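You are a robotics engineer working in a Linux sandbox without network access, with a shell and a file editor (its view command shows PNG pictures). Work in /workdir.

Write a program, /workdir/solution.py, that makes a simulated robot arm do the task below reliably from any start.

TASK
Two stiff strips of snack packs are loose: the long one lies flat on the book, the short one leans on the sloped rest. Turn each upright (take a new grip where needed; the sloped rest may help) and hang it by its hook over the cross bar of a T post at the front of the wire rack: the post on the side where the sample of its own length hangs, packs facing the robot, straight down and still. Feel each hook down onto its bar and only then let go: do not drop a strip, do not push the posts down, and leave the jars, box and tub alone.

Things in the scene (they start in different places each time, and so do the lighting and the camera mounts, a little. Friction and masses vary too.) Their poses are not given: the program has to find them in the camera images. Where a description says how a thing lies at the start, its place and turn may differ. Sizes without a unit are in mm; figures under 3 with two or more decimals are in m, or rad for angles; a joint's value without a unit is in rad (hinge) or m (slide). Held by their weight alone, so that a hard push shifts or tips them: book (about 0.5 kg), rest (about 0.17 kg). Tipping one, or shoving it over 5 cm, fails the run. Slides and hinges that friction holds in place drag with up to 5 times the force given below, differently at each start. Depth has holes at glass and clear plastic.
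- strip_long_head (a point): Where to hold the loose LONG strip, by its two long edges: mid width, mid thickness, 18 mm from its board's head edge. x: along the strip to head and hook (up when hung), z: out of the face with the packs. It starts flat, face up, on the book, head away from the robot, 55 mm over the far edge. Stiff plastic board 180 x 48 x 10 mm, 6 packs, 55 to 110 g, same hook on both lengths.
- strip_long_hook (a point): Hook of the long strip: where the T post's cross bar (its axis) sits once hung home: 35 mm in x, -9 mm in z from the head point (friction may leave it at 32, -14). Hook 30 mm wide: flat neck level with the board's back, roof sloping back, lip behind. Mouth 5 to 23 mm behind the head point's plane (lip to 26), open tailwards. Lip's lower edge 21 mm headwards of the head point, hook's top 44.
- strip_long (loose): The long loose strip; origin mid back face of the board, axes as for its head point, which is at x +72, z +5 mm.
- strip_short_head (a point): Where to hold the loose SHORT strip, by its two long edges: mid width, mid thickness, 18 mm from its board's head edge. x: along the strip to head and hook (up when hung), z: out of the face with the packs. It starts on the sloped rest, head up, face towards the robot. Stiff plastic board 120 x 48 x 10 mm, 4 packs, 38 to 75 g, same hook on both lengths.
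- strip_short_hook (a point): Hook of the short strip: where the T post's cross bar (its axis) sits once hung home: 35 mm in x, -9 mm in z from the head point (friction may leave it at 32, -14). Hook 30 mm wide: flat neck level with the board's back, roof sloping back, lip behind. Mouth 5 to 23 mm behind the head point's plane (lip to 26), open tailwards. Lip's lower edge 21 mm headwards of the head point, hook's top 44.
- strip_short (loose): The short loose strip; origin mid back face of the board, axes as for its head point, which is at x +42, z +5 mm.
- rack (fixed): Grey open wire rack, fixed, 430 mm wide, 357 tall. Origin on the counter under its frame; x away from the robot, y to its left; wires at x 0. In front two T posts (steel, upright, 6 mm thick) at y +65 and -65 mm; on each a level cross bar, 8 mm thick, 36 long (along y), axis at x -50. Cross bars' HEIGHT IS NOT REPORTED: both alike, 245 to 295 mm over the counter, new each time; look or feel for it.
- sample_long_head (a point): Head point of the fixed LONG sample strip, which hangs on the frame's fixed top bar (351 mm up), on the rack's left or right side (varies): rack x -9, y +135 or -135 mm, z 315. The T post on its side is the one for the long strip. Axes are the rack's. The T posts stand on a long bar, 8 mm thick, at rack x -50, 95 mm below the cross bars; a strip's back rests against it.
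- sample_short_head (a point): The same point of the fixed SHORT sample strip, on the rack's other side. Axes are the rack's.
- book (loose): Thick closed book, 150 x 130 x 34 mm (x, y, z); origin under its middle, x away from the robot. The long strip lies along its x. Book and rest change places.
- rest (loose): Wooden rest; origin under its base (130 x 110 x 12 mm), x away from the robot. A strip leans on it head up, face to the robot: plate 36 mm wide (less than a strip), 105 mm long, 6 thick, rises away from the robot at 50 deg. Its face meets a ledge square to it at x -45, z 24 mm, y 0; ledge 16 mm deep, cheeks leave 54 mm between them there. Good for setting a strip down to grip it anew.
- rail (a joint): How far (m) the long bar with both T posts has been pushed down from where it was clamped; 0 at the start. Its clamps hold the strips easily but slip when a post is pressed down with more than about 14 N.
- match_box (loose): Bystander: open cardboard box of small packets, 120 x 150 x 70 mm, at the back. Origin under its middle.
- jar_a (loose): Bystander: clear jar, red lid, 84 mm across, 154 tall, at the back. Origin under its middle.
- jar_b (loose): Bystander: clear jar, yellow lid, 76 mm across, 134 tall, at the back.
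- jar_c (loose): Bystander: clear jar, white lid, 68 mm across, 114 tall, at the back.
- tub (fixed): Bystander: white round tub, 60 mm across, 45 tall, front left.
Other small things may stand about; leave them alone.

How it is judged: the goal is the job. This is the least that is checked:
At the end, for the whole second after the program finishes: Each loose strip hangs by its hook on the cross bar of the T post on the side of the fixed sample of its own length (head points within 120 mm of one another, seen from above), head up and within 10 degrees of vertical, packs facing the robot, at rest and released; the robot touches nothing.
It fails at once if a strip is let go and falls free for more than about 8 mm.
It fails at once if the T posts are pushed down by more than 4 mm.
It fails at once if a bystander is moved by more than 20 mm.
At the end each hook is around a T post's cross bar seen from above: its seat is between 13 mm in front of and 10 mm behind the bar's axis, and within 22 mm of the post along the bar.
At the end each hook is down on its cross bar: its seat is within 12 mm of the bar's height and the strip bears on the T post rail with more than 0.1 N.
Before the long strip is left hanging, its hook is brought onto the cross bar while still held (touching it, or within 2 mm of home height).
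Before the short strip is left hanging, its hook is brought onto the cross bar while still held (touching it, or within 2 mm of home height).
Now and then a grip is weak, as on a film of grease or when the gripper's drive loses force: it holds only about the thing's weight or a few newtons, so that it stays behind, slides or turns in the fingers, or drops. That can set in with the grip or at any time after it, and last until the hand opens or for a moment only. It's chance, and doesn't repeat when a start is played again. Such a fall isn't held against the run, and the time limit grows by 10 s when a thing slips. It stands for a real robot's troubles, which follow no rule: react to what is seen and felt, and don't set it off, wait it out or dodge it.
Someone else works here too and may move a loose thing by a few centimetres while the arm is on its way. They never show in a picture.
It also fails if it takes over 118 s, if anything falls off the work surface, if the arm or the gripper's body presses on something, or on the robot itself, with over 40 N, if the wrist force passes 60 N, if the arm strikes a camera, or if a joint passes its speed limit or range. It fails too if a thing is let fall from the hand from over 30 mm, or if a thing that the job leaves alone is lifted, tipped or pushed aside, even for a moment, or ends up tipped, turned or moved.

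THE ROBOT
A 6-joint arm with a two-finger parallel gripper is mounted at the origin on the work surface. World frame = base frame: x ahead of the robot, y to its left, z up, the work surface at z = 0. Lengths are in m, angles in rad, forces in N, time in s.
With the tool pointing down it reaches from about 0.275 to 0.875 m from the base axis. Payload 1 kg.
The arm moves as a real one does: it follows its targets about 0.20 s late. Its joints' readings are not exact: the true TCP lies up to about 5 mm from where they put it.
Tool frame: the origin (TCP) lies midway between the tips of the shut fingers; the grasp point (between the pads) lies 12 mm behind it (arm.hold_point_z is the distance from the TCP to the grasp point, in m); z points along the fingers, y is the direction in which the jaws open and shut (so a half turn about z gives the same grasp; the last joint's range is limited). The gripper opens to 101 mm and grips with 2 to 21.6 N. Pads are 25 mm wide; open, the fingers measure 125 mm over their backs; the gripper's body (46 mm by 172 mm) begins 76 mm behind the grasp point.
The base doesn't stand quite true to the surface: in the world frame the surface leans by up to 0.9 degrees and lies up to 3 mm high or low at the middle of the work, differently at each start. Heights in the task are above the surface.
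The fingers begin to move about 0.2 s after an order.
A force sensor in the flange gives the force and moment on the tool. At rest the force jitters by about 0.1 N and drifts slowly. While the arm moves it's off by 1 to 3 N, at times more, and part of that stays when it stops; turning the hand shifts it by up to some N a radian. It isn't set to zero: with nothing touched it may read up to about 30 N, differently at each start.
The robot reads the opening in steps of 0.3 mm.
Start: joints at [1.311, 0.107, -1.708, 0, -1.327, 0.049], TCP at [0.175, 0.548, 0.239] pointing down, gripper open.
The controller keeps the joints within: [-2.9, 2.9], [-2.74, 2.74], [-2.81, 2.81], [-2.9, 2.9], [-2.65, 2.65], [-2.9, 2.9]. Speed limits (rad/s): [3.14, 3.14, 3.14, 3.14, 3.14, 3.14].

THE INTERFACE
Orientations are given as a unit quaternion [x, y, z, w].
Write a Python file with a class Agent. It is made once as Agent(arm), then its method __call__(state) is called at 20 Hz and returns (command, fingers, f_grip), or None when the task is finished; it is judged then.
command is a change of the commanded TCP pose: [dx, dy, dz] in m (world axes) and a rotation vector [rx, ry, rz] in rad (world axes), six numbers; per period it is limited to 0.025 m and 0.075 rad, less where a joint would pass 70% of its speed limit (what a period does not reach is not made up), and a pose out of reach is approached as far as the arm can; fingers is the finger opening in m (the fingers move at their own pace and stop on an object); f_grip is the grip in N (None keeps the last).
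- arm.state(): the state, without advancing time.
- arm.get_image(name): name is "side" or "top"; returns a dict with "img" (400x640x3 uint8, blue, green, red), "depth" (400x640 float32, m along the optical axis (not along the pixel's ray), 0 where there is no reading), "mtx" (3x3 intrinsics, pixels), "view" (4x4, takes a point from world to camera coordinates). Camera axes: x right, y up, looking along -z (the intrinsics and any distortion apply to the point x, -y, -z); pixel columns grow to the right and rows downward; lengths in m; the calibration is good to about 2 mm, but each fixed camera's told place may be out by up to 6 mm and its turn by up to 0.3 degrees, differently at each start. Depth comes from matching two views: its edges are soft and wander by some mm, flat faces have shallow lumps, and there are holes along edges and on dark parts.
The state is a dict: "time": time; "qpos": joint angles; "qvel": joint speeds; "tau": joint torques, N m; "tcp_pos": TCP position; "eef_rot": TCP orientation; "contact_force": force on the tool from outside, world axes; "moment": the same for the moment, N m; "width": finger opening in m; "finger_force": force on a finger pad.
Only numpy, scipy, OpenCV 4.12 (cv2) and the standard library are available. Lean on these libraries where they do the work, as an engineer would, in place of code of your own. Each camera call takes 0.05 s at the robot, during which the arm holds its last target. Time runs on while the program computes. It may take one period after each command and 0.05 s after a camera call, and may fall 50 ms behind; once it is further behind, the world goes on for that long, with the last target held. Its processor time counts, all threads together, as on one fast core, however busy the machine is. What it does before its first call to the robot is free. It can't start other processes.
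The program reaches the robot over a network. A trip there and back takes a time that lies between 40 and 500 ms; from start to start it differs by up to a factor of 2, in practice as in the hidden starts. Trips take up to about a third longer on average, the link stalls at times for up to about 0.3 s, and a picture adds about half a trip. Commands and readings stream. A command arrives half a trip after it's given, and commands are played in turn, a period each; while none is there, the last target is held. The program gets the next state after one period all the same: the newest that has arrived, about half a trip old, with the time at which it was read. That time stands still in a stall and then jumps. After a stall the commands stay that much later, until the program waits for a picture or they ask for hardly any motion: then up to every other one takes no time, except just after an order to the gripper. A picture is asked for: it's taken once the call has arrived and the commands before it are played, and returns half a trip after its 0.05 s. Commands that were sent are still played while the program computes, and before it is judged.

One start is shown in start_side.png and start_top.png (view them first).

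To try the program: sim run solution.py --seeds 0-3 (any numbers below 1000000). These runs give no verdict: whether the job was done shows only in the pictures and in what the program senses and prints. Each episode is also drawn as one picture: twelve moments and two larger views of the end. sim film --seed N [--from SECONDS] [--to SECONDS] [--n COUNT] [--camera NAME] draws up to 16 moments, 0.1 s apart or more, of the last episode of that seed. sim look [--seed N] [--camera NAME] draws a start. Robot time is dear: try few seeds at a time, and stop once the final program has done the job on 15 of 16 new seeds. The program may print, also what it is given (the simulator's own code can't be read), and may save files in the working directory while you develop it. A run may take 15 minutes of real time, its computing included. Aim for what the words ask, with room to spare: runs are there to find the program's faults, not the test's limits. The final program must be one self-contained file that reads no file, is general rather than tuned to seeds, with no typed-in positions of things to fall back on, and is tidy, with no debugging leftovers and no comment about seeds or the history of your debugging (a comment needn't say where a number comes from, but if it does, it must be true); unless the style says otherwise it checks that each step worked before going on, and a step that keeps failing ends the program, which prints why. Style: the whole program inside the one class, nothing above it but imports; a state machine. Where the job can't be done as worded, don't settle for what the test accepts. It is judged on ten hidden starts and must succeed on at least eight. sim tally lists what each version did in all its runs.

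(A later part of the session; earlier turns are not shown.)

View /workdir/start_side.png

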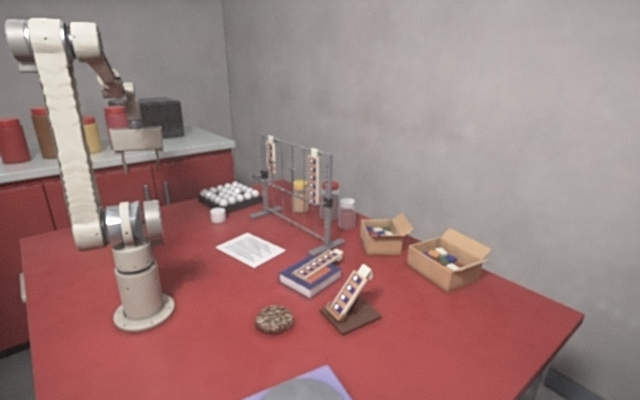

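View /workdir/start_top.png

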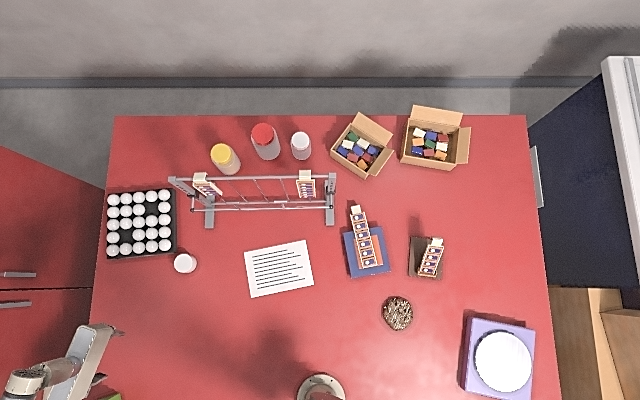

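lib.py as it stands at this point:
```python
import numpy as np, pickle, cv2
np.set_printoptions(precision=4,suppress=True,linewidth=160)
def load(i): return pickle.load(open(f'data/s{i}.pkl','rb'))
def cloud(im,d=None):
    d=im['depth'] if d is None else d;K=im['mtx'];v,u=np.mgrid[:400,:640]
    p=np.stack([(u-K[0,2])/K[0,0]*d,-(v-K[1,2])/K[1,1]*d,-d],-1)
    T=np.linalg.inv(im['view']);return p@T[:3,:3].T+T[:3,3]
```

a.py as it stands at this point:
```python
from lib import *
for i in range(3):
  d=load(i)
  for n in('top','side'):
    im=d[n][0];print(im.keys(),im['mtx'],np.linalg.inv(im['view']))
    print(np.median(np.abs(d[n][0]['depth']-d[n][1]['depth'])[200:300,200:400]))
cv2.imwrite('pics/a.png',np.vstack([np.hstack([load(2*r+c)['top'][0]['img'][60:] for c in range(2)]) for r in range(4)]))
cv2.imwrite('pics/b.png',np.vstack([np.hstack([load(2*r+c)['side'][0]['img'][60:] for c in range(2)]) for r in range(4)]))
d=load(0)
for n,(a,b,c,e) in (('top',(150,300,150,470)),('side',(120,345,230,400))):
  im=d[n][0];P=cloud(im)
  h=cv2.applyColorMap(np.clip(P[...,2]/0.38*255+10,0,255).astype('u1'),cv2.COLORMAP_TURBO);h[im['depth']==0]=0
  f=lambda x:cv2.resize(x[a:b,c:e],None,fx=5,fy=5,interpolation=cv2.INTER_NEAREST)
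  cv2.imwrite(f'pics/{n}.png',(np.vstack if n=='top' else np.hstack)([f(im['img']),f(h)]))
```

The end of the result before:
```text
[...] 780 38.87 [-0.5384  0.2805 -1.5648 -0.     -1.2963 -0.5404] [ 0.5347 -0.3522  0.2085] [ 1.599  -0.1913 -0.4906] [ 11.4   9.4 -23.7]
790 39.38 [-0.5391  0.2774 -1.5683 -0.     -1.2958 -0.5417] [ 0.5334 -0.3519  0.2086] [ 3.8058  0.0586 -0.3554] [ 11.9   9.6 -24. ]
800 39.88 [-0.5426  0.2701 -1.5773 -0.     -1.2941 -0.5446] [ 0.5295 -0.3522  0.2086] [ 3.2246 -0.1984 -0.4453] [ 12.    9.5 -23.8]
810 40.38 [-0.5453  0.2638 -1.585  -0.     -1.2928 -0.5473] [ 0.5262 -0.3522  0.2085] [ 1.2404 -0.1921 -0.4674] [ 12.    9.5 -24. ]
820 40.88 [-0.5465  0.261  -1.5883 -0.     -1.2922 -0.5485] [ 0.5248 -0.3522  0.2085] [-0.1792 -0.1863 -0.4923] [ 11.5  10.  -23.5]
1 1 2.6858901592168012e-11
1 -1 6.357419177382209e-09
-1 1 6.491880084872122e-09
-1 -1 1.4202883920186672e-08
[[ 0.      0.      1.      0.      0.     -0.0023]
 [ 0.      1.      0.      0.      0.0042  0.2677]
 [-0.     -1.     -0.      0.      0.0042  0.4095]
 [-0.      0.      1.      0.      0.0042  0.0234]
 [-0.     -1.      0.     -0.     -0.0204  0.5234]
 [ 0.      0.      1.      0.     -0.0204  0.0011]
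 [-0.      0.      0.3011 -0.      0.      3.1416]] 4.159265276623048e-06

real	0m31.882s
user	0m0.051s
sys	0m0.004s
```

```bash
cd /workdir; cat > a.py <<'E'
from lib import *
log,ims=pickle.load(open('data/kin.pkl','rb'))
t,s=ims[0]
f=lambda x:cv2.resize(x,None,fx=4,fy=4,interpolation=cv2.INTER_CUBIC)
cv2.imwrite('pics/a.png',np.hstack([f(t['img'][160:400,290:500]),f(s['img'][80:320,270:450])]))
from scipy.spatial.transform import Rotation as R
from scipy.optimize import least_squares
Q=np.array([s['qpos'] for s,c in log]);P=np.array([s['tcp_pos'] for s,c in log])
def fk(p,Q):
    T=R.identity(len(Q));x=np.zeros((len(Q),3))
    ax=np.array([[0,0,1],[0,1,0],[0,-1,0],[0,0,1],[0,-1,0],[0,0,1.]]);off=[[0,0,p[0]],[0,0,0],[0,0,p[1]],[0,p[2],p[3]],[0,p[4],0],[0,0,p[5]]]
    for j in range(6):
        x=x+T.apply(off[j]);T=T*R.from_rotvec(Q[:,j:j+1]*ax[j])
    return x
r=least_squares(lambda p:(fk(p,Q)-P).ravel(),np.ones(6)*.2);print(r.x.tolist(),abs(r.fun).max())
F=np.array([s['contact_force'] for s,c in log]);M=np.array([s['moment'] for s,c in log]);print(F[600:820].std(0),M[600:820].std(0));print(F[640:660].T)
E
python3 a.py; sim look --seed 0 --camera x
```

View /workdir/pics/a.png

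View /workdir/pics/film_9_0.png

```text
[0.2654, 0.40945999999999994, 0.012710000000000067, 0.54682, -0.04088000000000006, 0.30213] 4.996003610813204e-16
[0.2704 0.2347 0.2915] [0.0101 0.0113 0.0087]
[[ 11.99    11.99    11.99    11.5591  11.9338  11.8753  11.6996  11.6694  11.6344  11.9572  11.5293  12.0931  11.7483  12.077   11.6784  11.9403  11.7776
   11.8194  11.707   11.8313]
 [  9.5168   9.5168   9.5168   9.5559   9.5055   9.5507   9.4069   9.61     9.5129   9.5137   9.6265   9.5365   9.6098   9.6446   9.6817   9.51     9.2691
    9.4972   9.3092   9.4208]
 [-23.3801 -23.3801 -23.3801 -23.5101 -23.6477 -23.7189 -23.5881 -23.483  -23.7406 -23.5627 -23.499  -23.5135 -23.6225 -23.4778 -23.3714 -23.4272 -23.4374
  -23.3368 -23.4466 -23.4146]]
refused: cameras: side, top
```

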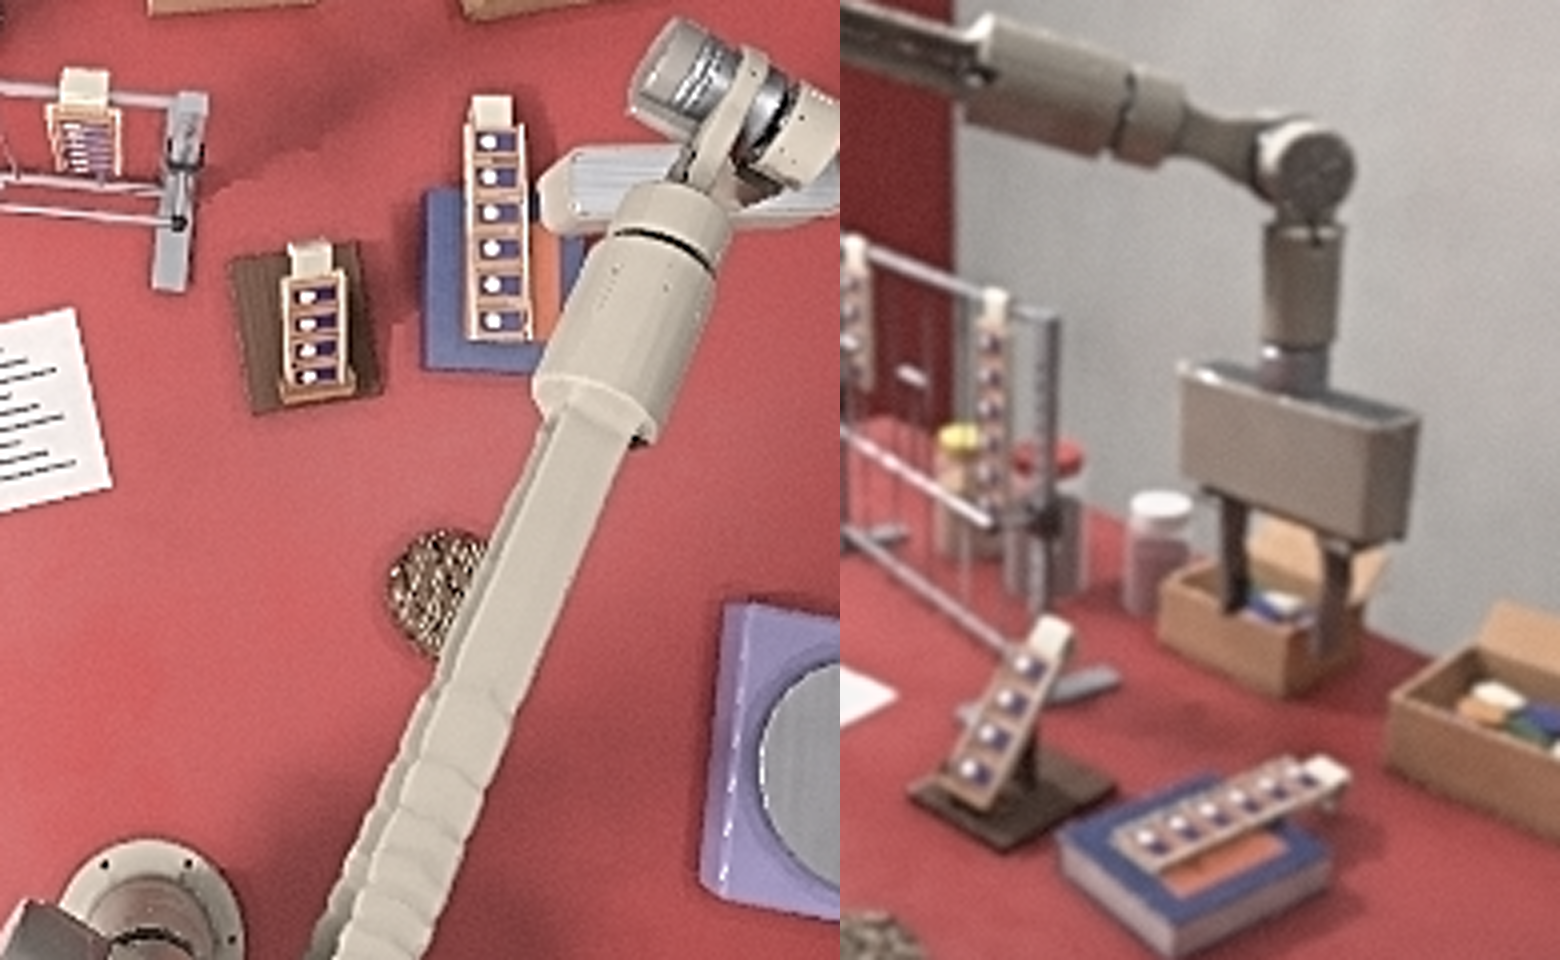

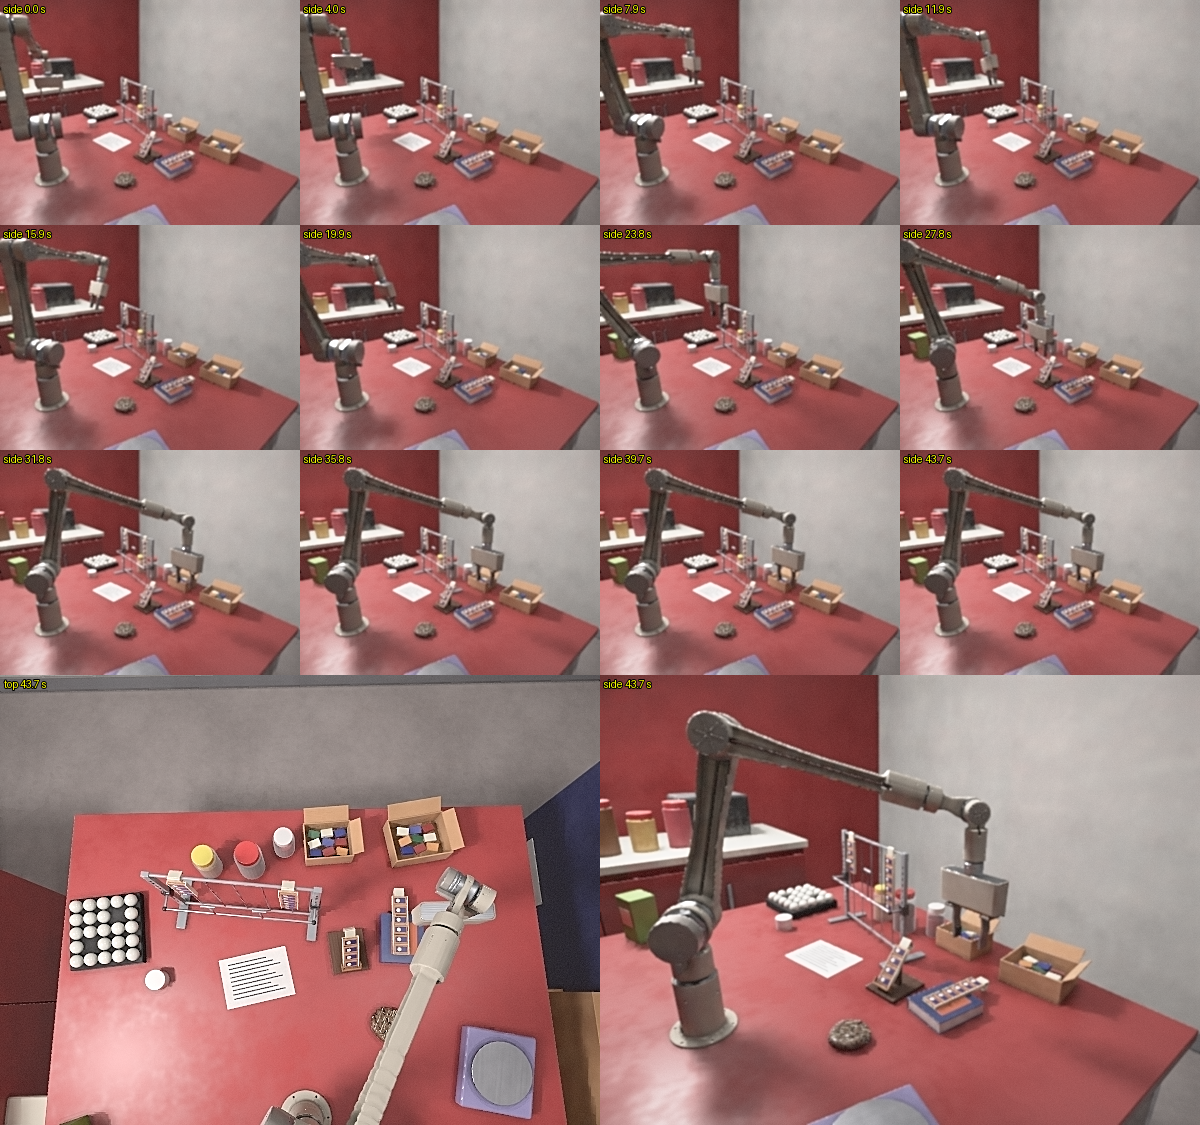

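```bash
cd /workdir; cat >> lib.py <<'E'
def proj(im,P):
    c=P@im['view'][:3,:3].T+im['view'][:3,3];K=im['mtx']
    return np.stack([K[0,2]+K[0,0]*c[...,0]/-c[...,2],K[1,2]+K[1,1]*c[...,1]/c[...,2]],-1)
def samp(im,P,img=None):
    uv=proj(im,P).astype('f4');return cv2.remap(im['img'] if img is None else img,uv[...,0],uv[...,1],cv2.INTER_CUBIC)
def plane(im):
    P=cloud(im);m=(im['depth']>0)&(P[...,0]>.15)&(P[...,0]<.85)&(abs(P[...,1])<.55)&(abs(P[...,2])<.03)
    p=P[m];A=np.c_[p[:,:2]-[.5,0],np.ones(len(p))];k=np.ones(len(p),bool)
    for t in(.012,.007,.006,.006):
        c=np.linalg.lstsq(A[k],p[k,2],rcond=None)[0];k=abs(A@c-p[:,2])<t
    return c
E
cat > a.py <<'E'
from lib import *
o=[];o2=[]
for i in range(8):
  d=load(i);print(i,plane(d['top'][0]),plane(d['top'][1]),plane(d['side'][0]))
  im=d['top'][0];c=plane(im)
  X,Y=np.mgrid[.95:.25:-.002,.5:-.6:-.002]
  g=samp(im,np.stack([X,Y,c[0]*(X-.5)+c[1]*Y+c[2]+.044],-1))
  g[25::50,::3]=0;g[::3,::50]=0
  o.append(g)
  if i<2:
   for n in('top','side'):
    im=d[n][0];c=plane(im);P=cloud(im,np.mean([m['depth'] for m in d[n]],0));H=P[...,2]-(c[0]*(P[...,0]-.5)+c[1]*P[...,1]+c[2])
    o2.append(cv2.applyColorMap(np.clip(H/.01*128+128,0,255).astype('u1'),cv2.COLORMAP_TURBO))
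cv2.imwrite('pics/a.png',np.vstack([np.hstack(o[2*r:2*r+2]) for r in range(4)]))
cv2.imwrite('pics/b.png',np.vstack([np.hstack(o2[2*r:2*r+2]) for r in range(2)]))
E
python3 a.py
```

View /workdir/pics/a.png

View /workdir/pics/b.png

```text
0 [0.0003 0.0101 0.01  ] [0.0002 0.0106 0.0101] [-0.005   0.0107 -0.0024]
1 [-0.015   0.0031  0.0028] [-0.0154  0.0034  0.0025] [-0.0135 -0.0024 -0.0025]
2 [ 0.0058  0.0109 -0.002 ] [ 0.0056  0.011  -0.0021] [0.0076 0.0124 0.0048]
3 [0.0145 0.0011 0.0001] [0.0158 0.001  0.0002] [ 0.0162 -0.0012 -0.009 ]
4 [-0.0075 -0.001  -0.0001] [-0.0077 -0.0008 -0.0001] [-0.0135 -0.0012 -0.0024]
5 [-0.0017  0.0131 -0.0033] [-0.0019  0.013  -0.0034] [0.0006 0.0152 0.0005]
6 [-0.01    0.0002  0.0119] [-0.0094  0.0002  0.012 ] [-0.0063  0.002   0.0083]
7 [0.0119 0.0115 0.0034] [0.0127 0.0118 0.0036] [ 0.0078  0.013  -0.0022]
```

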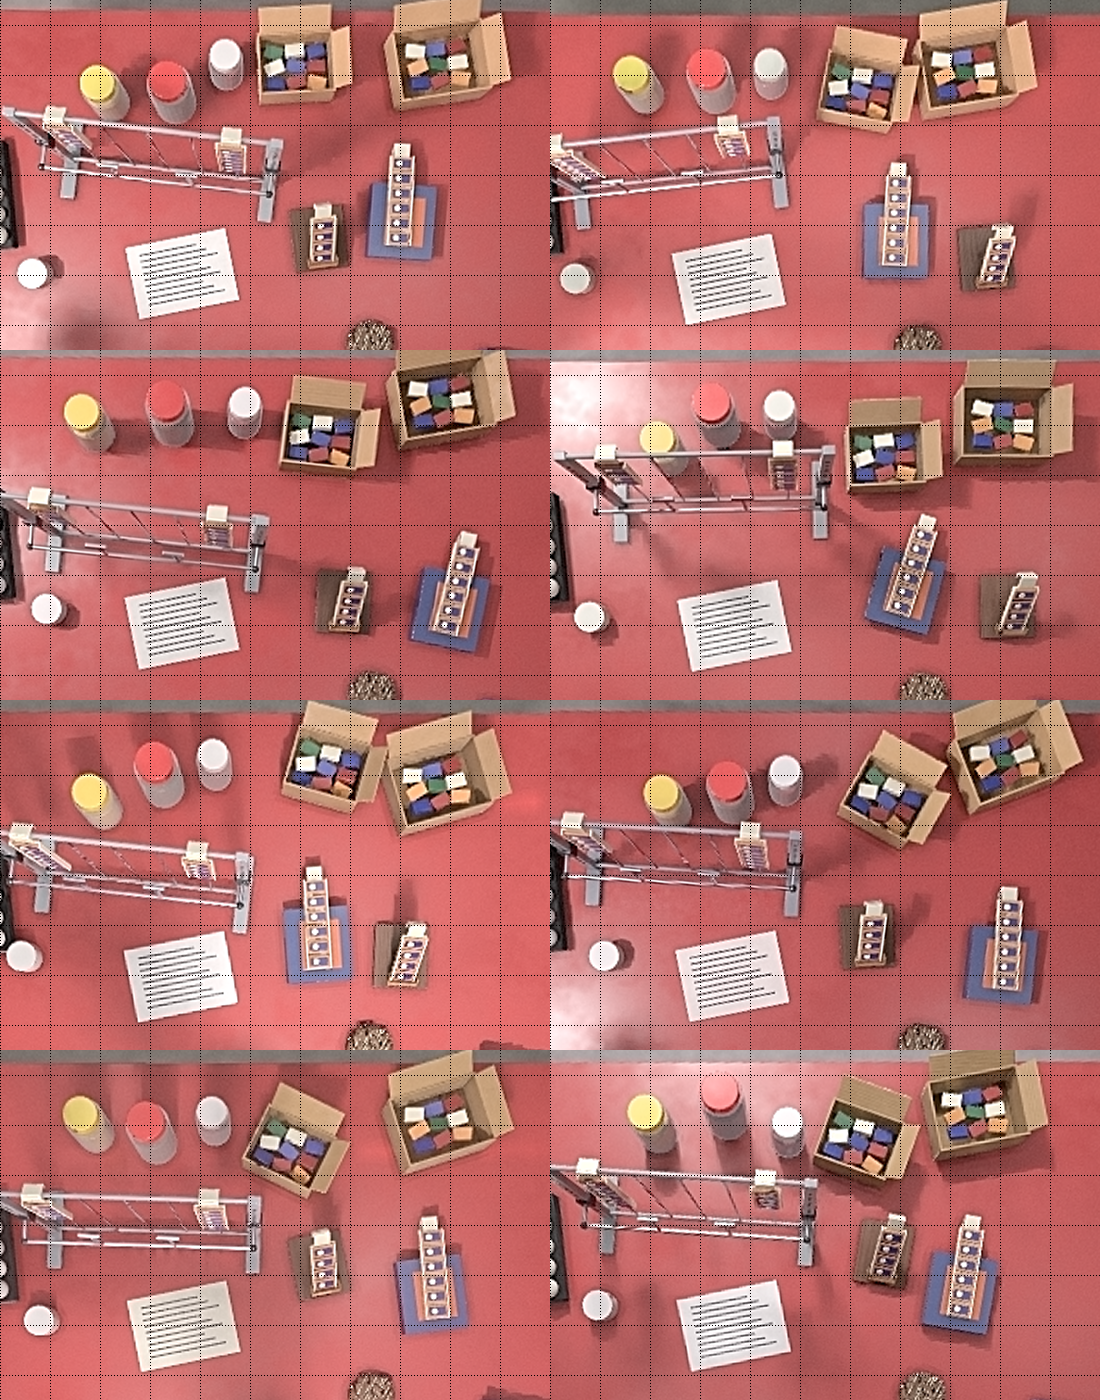

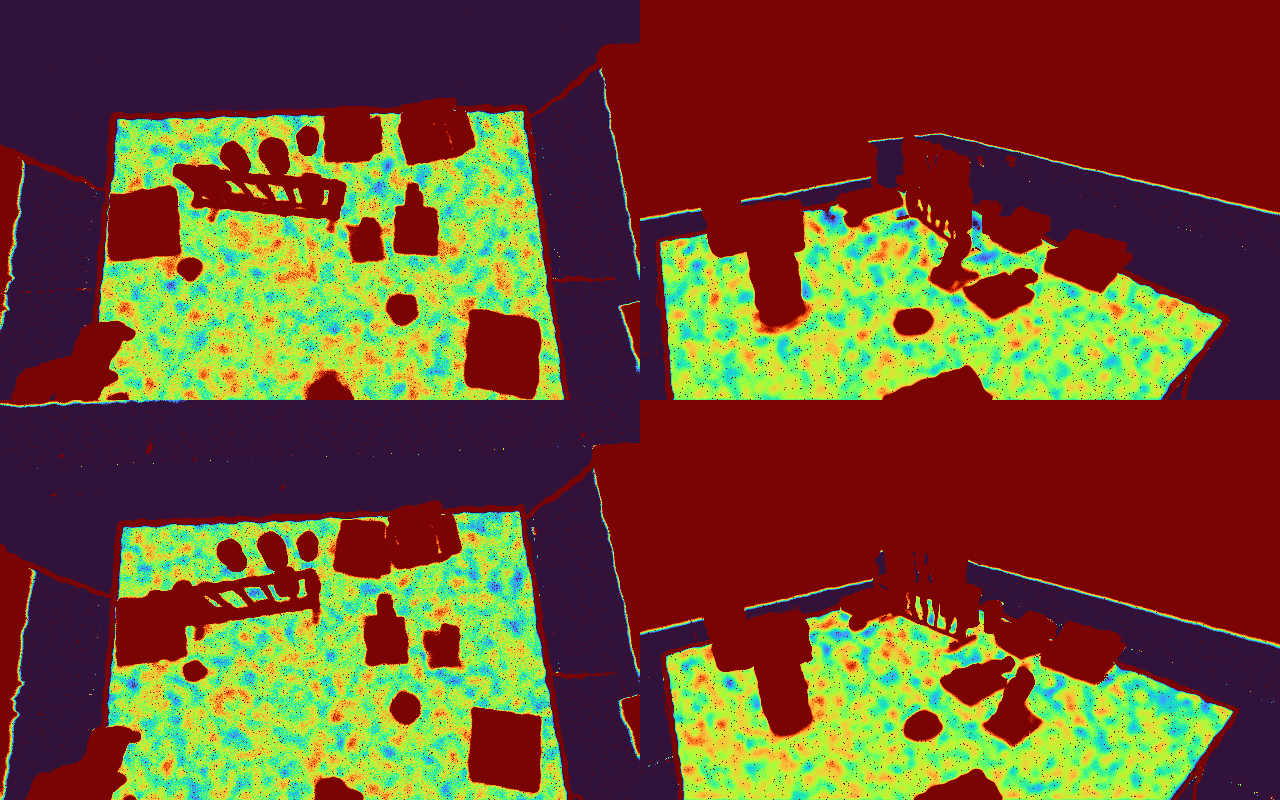

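```bash
cd /workdir; cat >> lib.py <<'E'
from scipy.spatial.transform import Rotation as R
from scipy.optimize import least_squares,minimize
def pose(p=(0,0,0),r=(0,0,0)):
    T=np.eye(4);T[:3,:3]=R.from_rotvec(r).as_matrix();T[:3,3]=p;return T
def ap(T,P): return P@T[:3,:3].T+T[:3,3]
def level(ims):
    im=dict(ims[0]);c=plane(im)
    T=pose([.5,0,c[2]],[c[1],-c[0],0])@pose([-.5,0,0]);im['view']=im['view']@T
    im['img']=np.mean([m['img'] for m in ims],0).astype('u1');return im
def rack0(im):
    P=cloud(im);p=P[(im['depth']>0)&(P[...,0]>.4)&(P[...,0]<.85)&(abs(P[...,1])<.6)&(P[...,2]>.26)&(P[...,2]<.37)]
    def f(x):
        q=ap(np.linalg.inv(pose([x[0],x[1],0],[0,0,x[2]])),p);y=abs(q[:,1])
        a=np.hypot(q[:,0]+.01,np.maximum(abs(y-.135)-.01,0));b=np.hypot(q[:,0]+.003,y-.21)
        return np.minimum(a,b)
    x=least_squares(f,[np.median(p[:,0]),np.percentile(p[:,1],[2,98]).mean(),-np.polyfit(p[:,1],p[:,0],1)[0]],loss='soft_l1',f_scale=.01).x
    return x
E
cat > a.py <<'E'
from lib import *
o=[];o2=[]
for i in range(8):
  d=load(i);im=level(d['top']);s=level(d['side']);x=rack0(im);print(x);T=pose([x[0],x[1],0],[0,0,x[2]])
  if i<4:
   r=[]
   for z in (.354,.008):
    X,Y=np.mgrid[.1:-.12:-.0006667,.25:-.25:-.0006667]
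    g=samp(im,ap(T,np.stack([X,Y,X*0+z],-1)));g[::75,::3]=0;g[::3,::75]=0;r.append(g)
   o.append(np.hstack(r))
  Z,Y=np.mgrid[.4:-.02:-.001,.25:-.25:-.00125]
  g=samp(s,ap(T,np.stack([Y*0,Y,Z],-1)));g=np.clip(g*(130/g.mean()),0,255).astype('u1');g[::50,::4]=0;g[::4,::40]=0;o2.append(g)
cv2.imwrite('pics/a.png',np.vstack(o))
cv2.imwrite('pics/b.png',np.vstack([np.hstack(o2[4*r:4*r+4]) for r in range(2)]))
E
python3 a.py
```

View /workdir/pics/a.png

View /workdir/pics/b.png

```text
[ 0.6181  0.1639 -0.1195]
[0.6031 0.2491 0.1059]
[ 0.5749  0.1931 -0.1071]
[0.6596 0.1616 0.0187]
[ 0.5932  0.2174 -0.1114]
[ 0.6176  0.2186 -0.0581]
[ 0.5963  0.1977 -0.0221]
[ 0.6197  0.1886 -0.0547]
```

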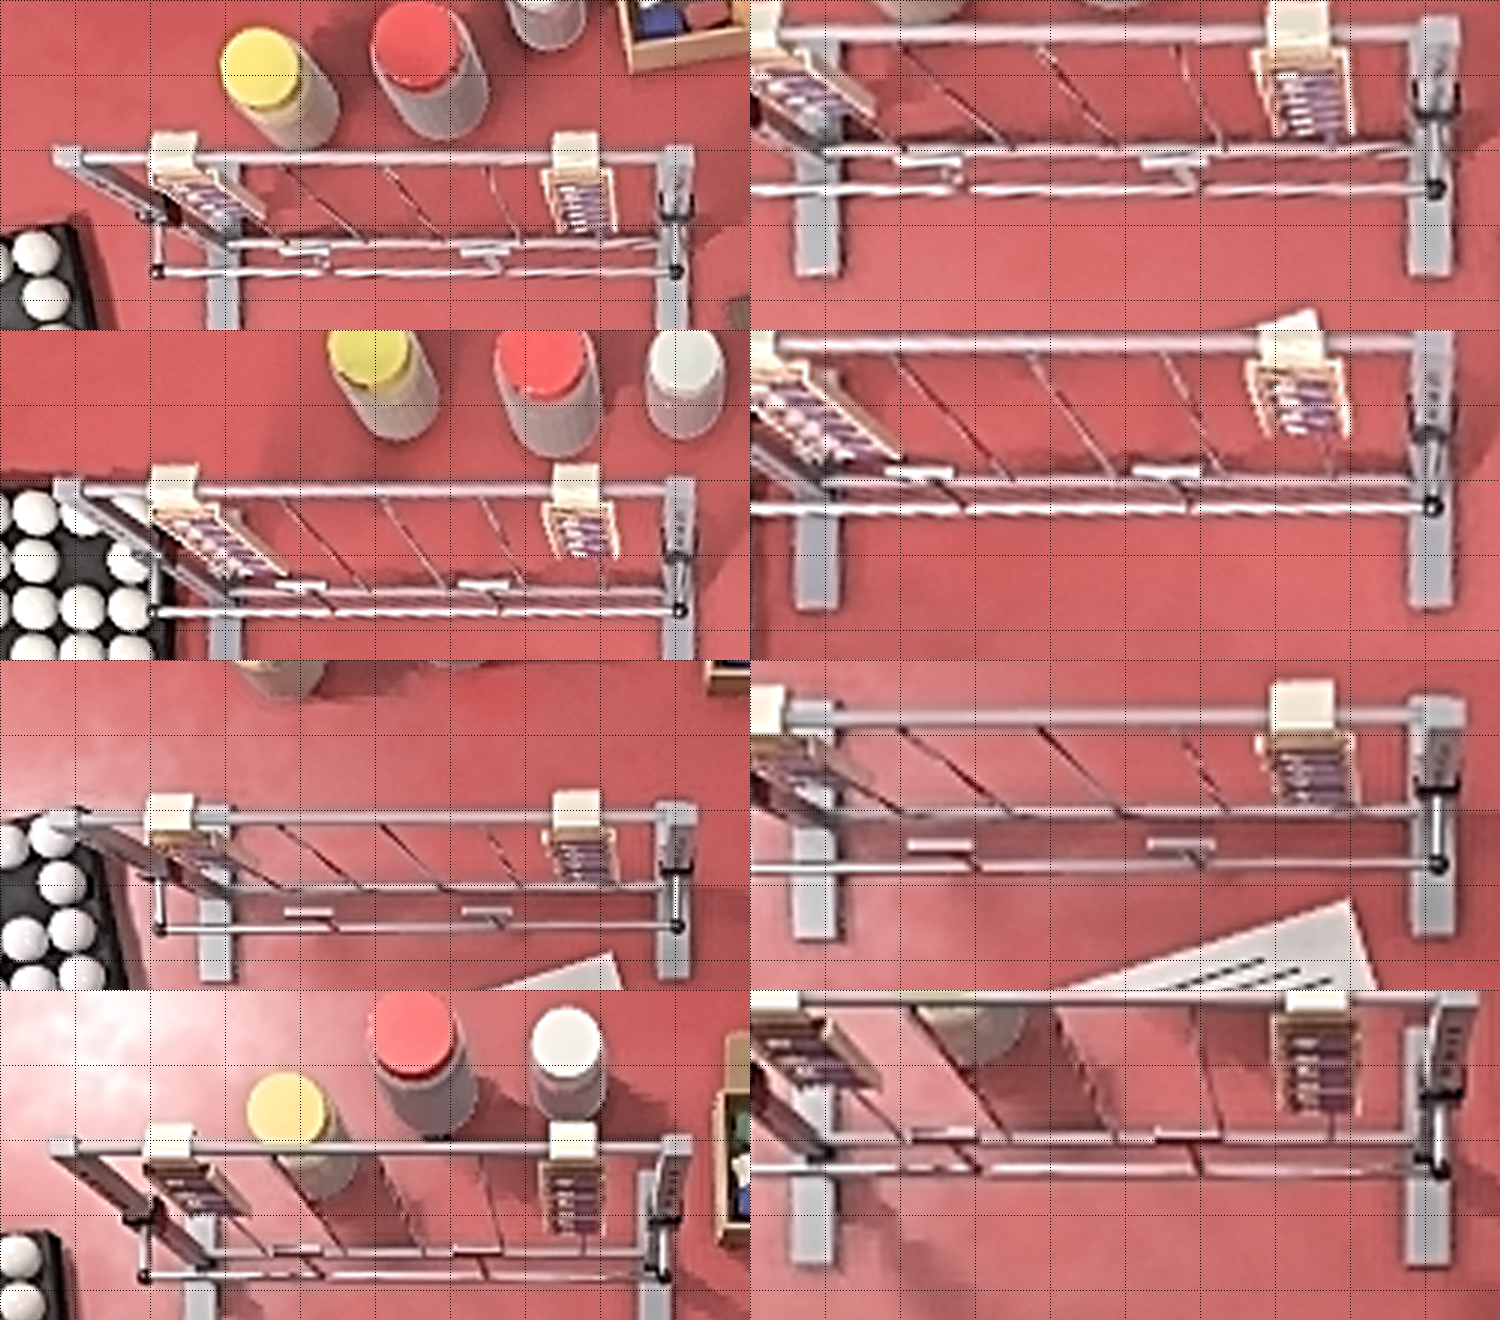

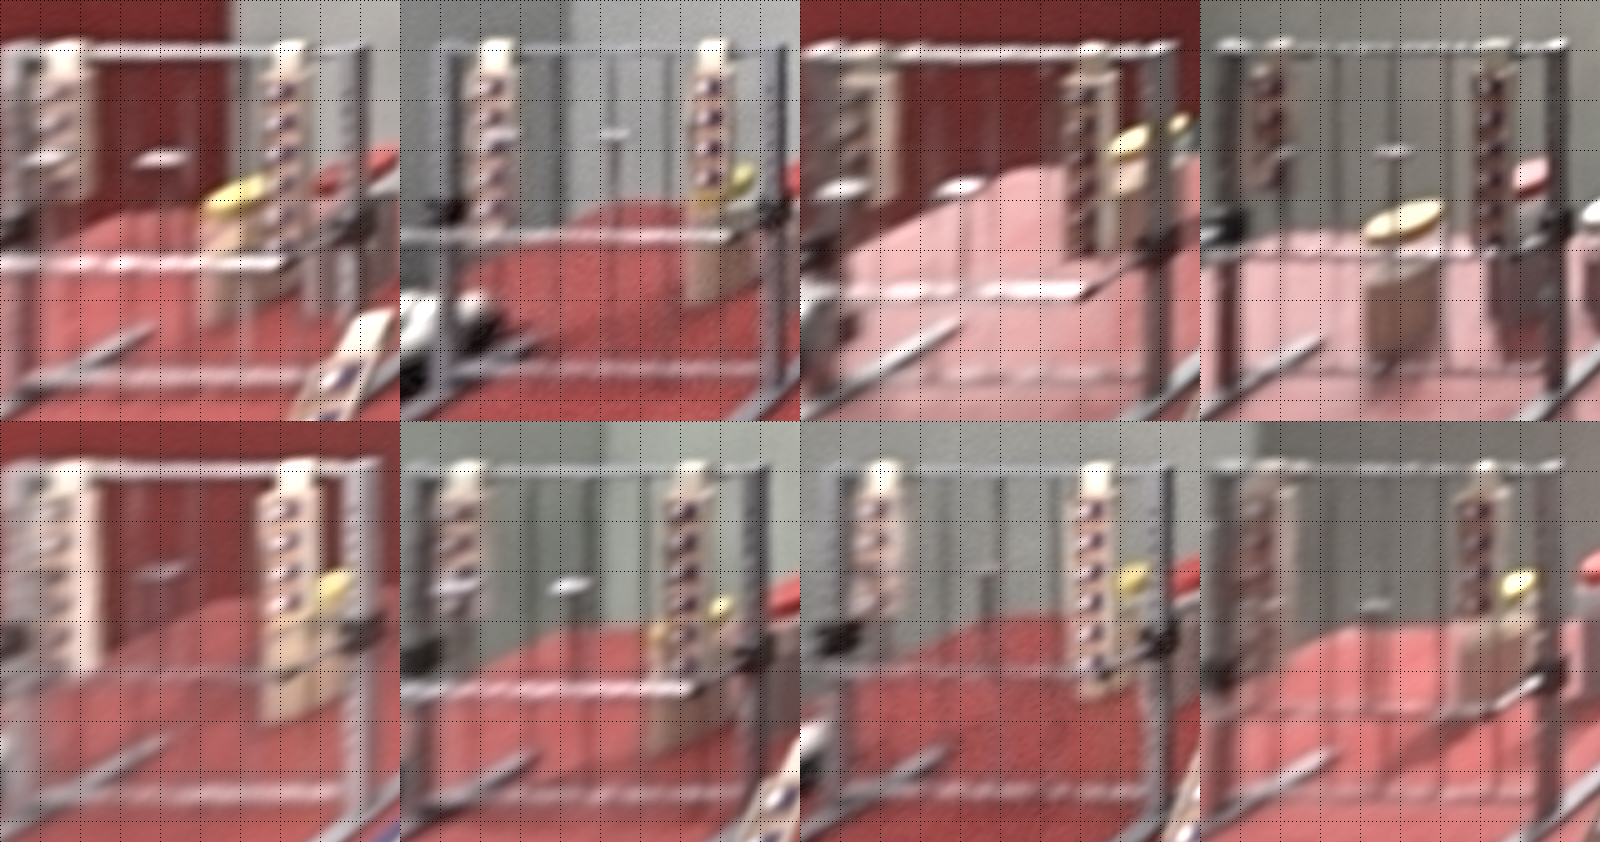

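```bash
cd /workdir; cat > a.py <<'E'
from lib import *
init=[(400,203,-.02),(897-550,222,-.03),(456,592-350,-.25),(911-550,574-350,-.3),(316,925-700,.04),(1008-550,946-700,-.04),(435,1275-1050,.1),(963-550,1274-1050,-.12)]
X,Y=np.mgrid[.13:-.1:-.0005,.035:-.035:-.0005];G=np.stack([X,Y,X*0+.044],-1)
ims=[level(load(i)['top']) for i in range(8)]
xs=[np.array([.95-v*.002,.5-u*.002,a]) for u,v,a in init]
g=lambda i,x,s=1:samp(ims[i],ap(pose([x[0],x[1],0],[0,0,x[2]]),G[::s,::s])).astype('f4')
ref=g(0,xs[0],3);m=(abs(Y[::3,::3])<.025)&(abs(X[::3,::3])<.092)
for it in range(2):
  for i in range(8):
    xs[i]=minimize(lambda x:-np.corrcoef(g(i,x,3)[m].ravel(),ref[m].ravel())[0,1],xs[i],method='Nelder-Mead',options=dict(initial_simplex=xs[i]+np.r_[np.zeros((1,3)),np.diag([.003,.003,.03])])).x
  ref=np.mean([g(i,xs[i],3) for i in range(8)],0)
a=[g(i,xs[i]) for i in range(8)];M=np.mean(a,0);print(np.array(xs))
o=cv2.resize(np.hstack([M]+a[:4]),None,fx=2.5,fy=2.5);o[::50,:350:4]=0;o[::4,25:350:50]=0
cv2.imwrite('pics/a.png',o)
print(M[200,::4].round().T); print(M[170:240:2,80].round().T)
E
python3 a.py
cat > probe3.py <<'E'
import numpy as np, pickle, time, os
from scipy.spatial.transform import Rotation as R
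class Agent:
    def __init__(s, arm):
        s.arm=arm; s.g=s.run(); s.d={}
        s.p=np.array([.1748,.5478,.2385]);s.R=R.from_quat([0.80766654,0.58963822,-0.0008,-0.0009])
    def go(s,p,pitch,yaw,n):
        Rt=R.from_euler('z',yaw)*R.from_euler('y',pitch)*R.from_euler('x',np.pi)
        d=np.r_[np.array(p)-s.p,(Rt*s.R.inv()).as_rotvec()];s.p=np.array(p);s.R=Rt
        u=np.linspace(0,1,n+1)
        for k in np.diff(3*u*u-2*u**3): yield d*k
        for i in range(18): yield d*0
    def run(s):
        for n in('top','side'): s.d[n]=[s.arm.get_image(n) for i in range(2)]
        s.d['h']=[]
        for a in [([.38,.3,.24],0,0,40),([.40,.05,.12],-.7,0,35),([.36,-.08,.08],-.6,-.4,25)]:
            yield from s.go(*a)
            s.d['h'].append((s.arm.get_image('top'),s.arm.get_image('side'),s.arm.state()))
    def __call__(s, st):
        c=next(s.g,None)
        if c is None:
            fn='data/h_%d.pkl'%(time.time()*1000);print('FN',fn);pickle.dump(s.d,open(fn,'wb'));return None
        return c,0.08,None
E
sim run probe3.py --seeds 8-11 | tee o.txt; i=8; for f in $(grep FN o.txt | awk '{print $2}'); do mv $f data/s$i.pkl; i=$((i+1)); done
cat > b.py <<'E'
from lib import *
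o=[]
for i in range(8,12):
  r=[]
  for t,s,st in load(i)['h'][1:]:
    for im in(t,s):
      u,v=proj(im,st['tcp_pos']);c=cv2.getRectSubPix(im['img'],(100,100),(u,v));c=cv2.resize(c,None,fx=4,fy=4,interpolation=cv2.INTER_CUBIC);cv2.circle(c,(200,200),2,(0,255,0),-1);r.append(c)
  o.append(np.hstack(r))
cv2.imwrite('pics/b.png',np.vstack(o))
E
python3 b.py
```

View /workdir/pics/a.png

View /workdir/pics/b.png

```text
[[ 0.544  -0.3    -0.0198]
 [ 0.504  -0.1923 -0.0247]
 [ 0.4677 -0.4106 -0.2215]
 [ 0.5045 -0.2214 -0.2935]
 [ 0.497  -0.1347  0.074 ]
 [ 0.4563 -0.4145 -0.0283]
 [ 0.4974 -0.3692  0.1036]
 [ 0.5013 -0.3293 -0.1273]]
[[136. 130. 115.  95. 104. 163. 220. 203. 160. 150. 146. 145. 148. 144. 140. 137. 137. 146. 154. 157. 160. 162. 165. 167. 168. 166. 161. 147. 176. 236. 178.
   74.  74. 109. 126.]
 [104. 102.  91.  77.  93. 159. 223. 210. 172. 164. 160. 160. 162. 158. 153. 149. 148. 155. 161. 162. 162. 163. 166. 170. 172. 172. 169. 154. 181. 238. 174.
   63.  57.  87. 100.]
 [108. 106.  96.  84. 104. 172. 236. 229. 200. 196. 194. 194. 197. 192. 187. 182. 181. 187. 193. 194. 194. 195. 199. 202. 204. 204. 200. 183. 199. 244. 181.
   74.  66.  93. 105.]]
[[102. 104. 112. 130. 150. 167. 174. 170. 164. 159. 160. 162. 164. 165. 164. 160. 147. 129. 111.  98.  95. 100. 106. 110. 113. 114. 114. 112. 110. 110. 110.
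  114. 123. 141. 160.]
 [ 82.  88. 101. 123. 149. 169. 180. 180. 176. 173. 174. 175. 176. 174. 170. 162. 145. 122. 100.  83.  76.  76.  80.  82.  82.  83.  84.  84.  84.  87.  91.
   99. 113. 136. 159.]
 [104. 111. 127. 152. 180. 203. 215. 216. 213. 211. 212. 213. 213. 210. 204. 194. 174. 149. 124. 104.  94.  93.  95.  96.  96.  97.  98. 100. 102. 106. 113.
  124. 141. 166. 192.]]
seed 8: ran (11.84 s)
  peaks (forces smoothed over 0.04 s; joint_speed as a share of its limit): {'wrist_N': 1.11, 'joint_speed': 0.23}
  printed:
    FN data/h_1799188017083.pkl
seed 9: ran (13.6 s)
  peaks (forces smoothed over 0.04 s; joint_speed as a share of its limit): {'wrist_N': 0.77, 'joint_speed': 0.23}
  printed:
    FN data/h_1799188018352.pkl
seed 10: ran (12.72 s)
  peaks (forces smoothed over 0.04 s; joint_speed as a share of its limit): {'wrist_N': 0.78, 'joint_speed': 0.23}
  printed:
    FN data/h_1799188018608.pkl
seed 11: ran (13.73 s)
  peaks (forces smoothed over 0.04 s; joint_speed as a share of its limit): {'wrist_N': 0.67, 'joint_speed': 0.23}
  printed:
    FN data/h_1799188019009.pkl
seed 8 drawn, picture: /workdir/pics/film_13_8.png
seed 9 drawn, picture: /workdir/pics/film_13_9.png
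seed 10 drawn, picture: /workdir/pics/film_13_10.png
seed 11 drawn, picture: /workdir/pics/film_13_11.png
4 run
[ WARN:0@2.091] global loadsave.cpp:1063 imwrite_ Unsupported depth image for selected encoder is fallbacked to CV_8U.
```

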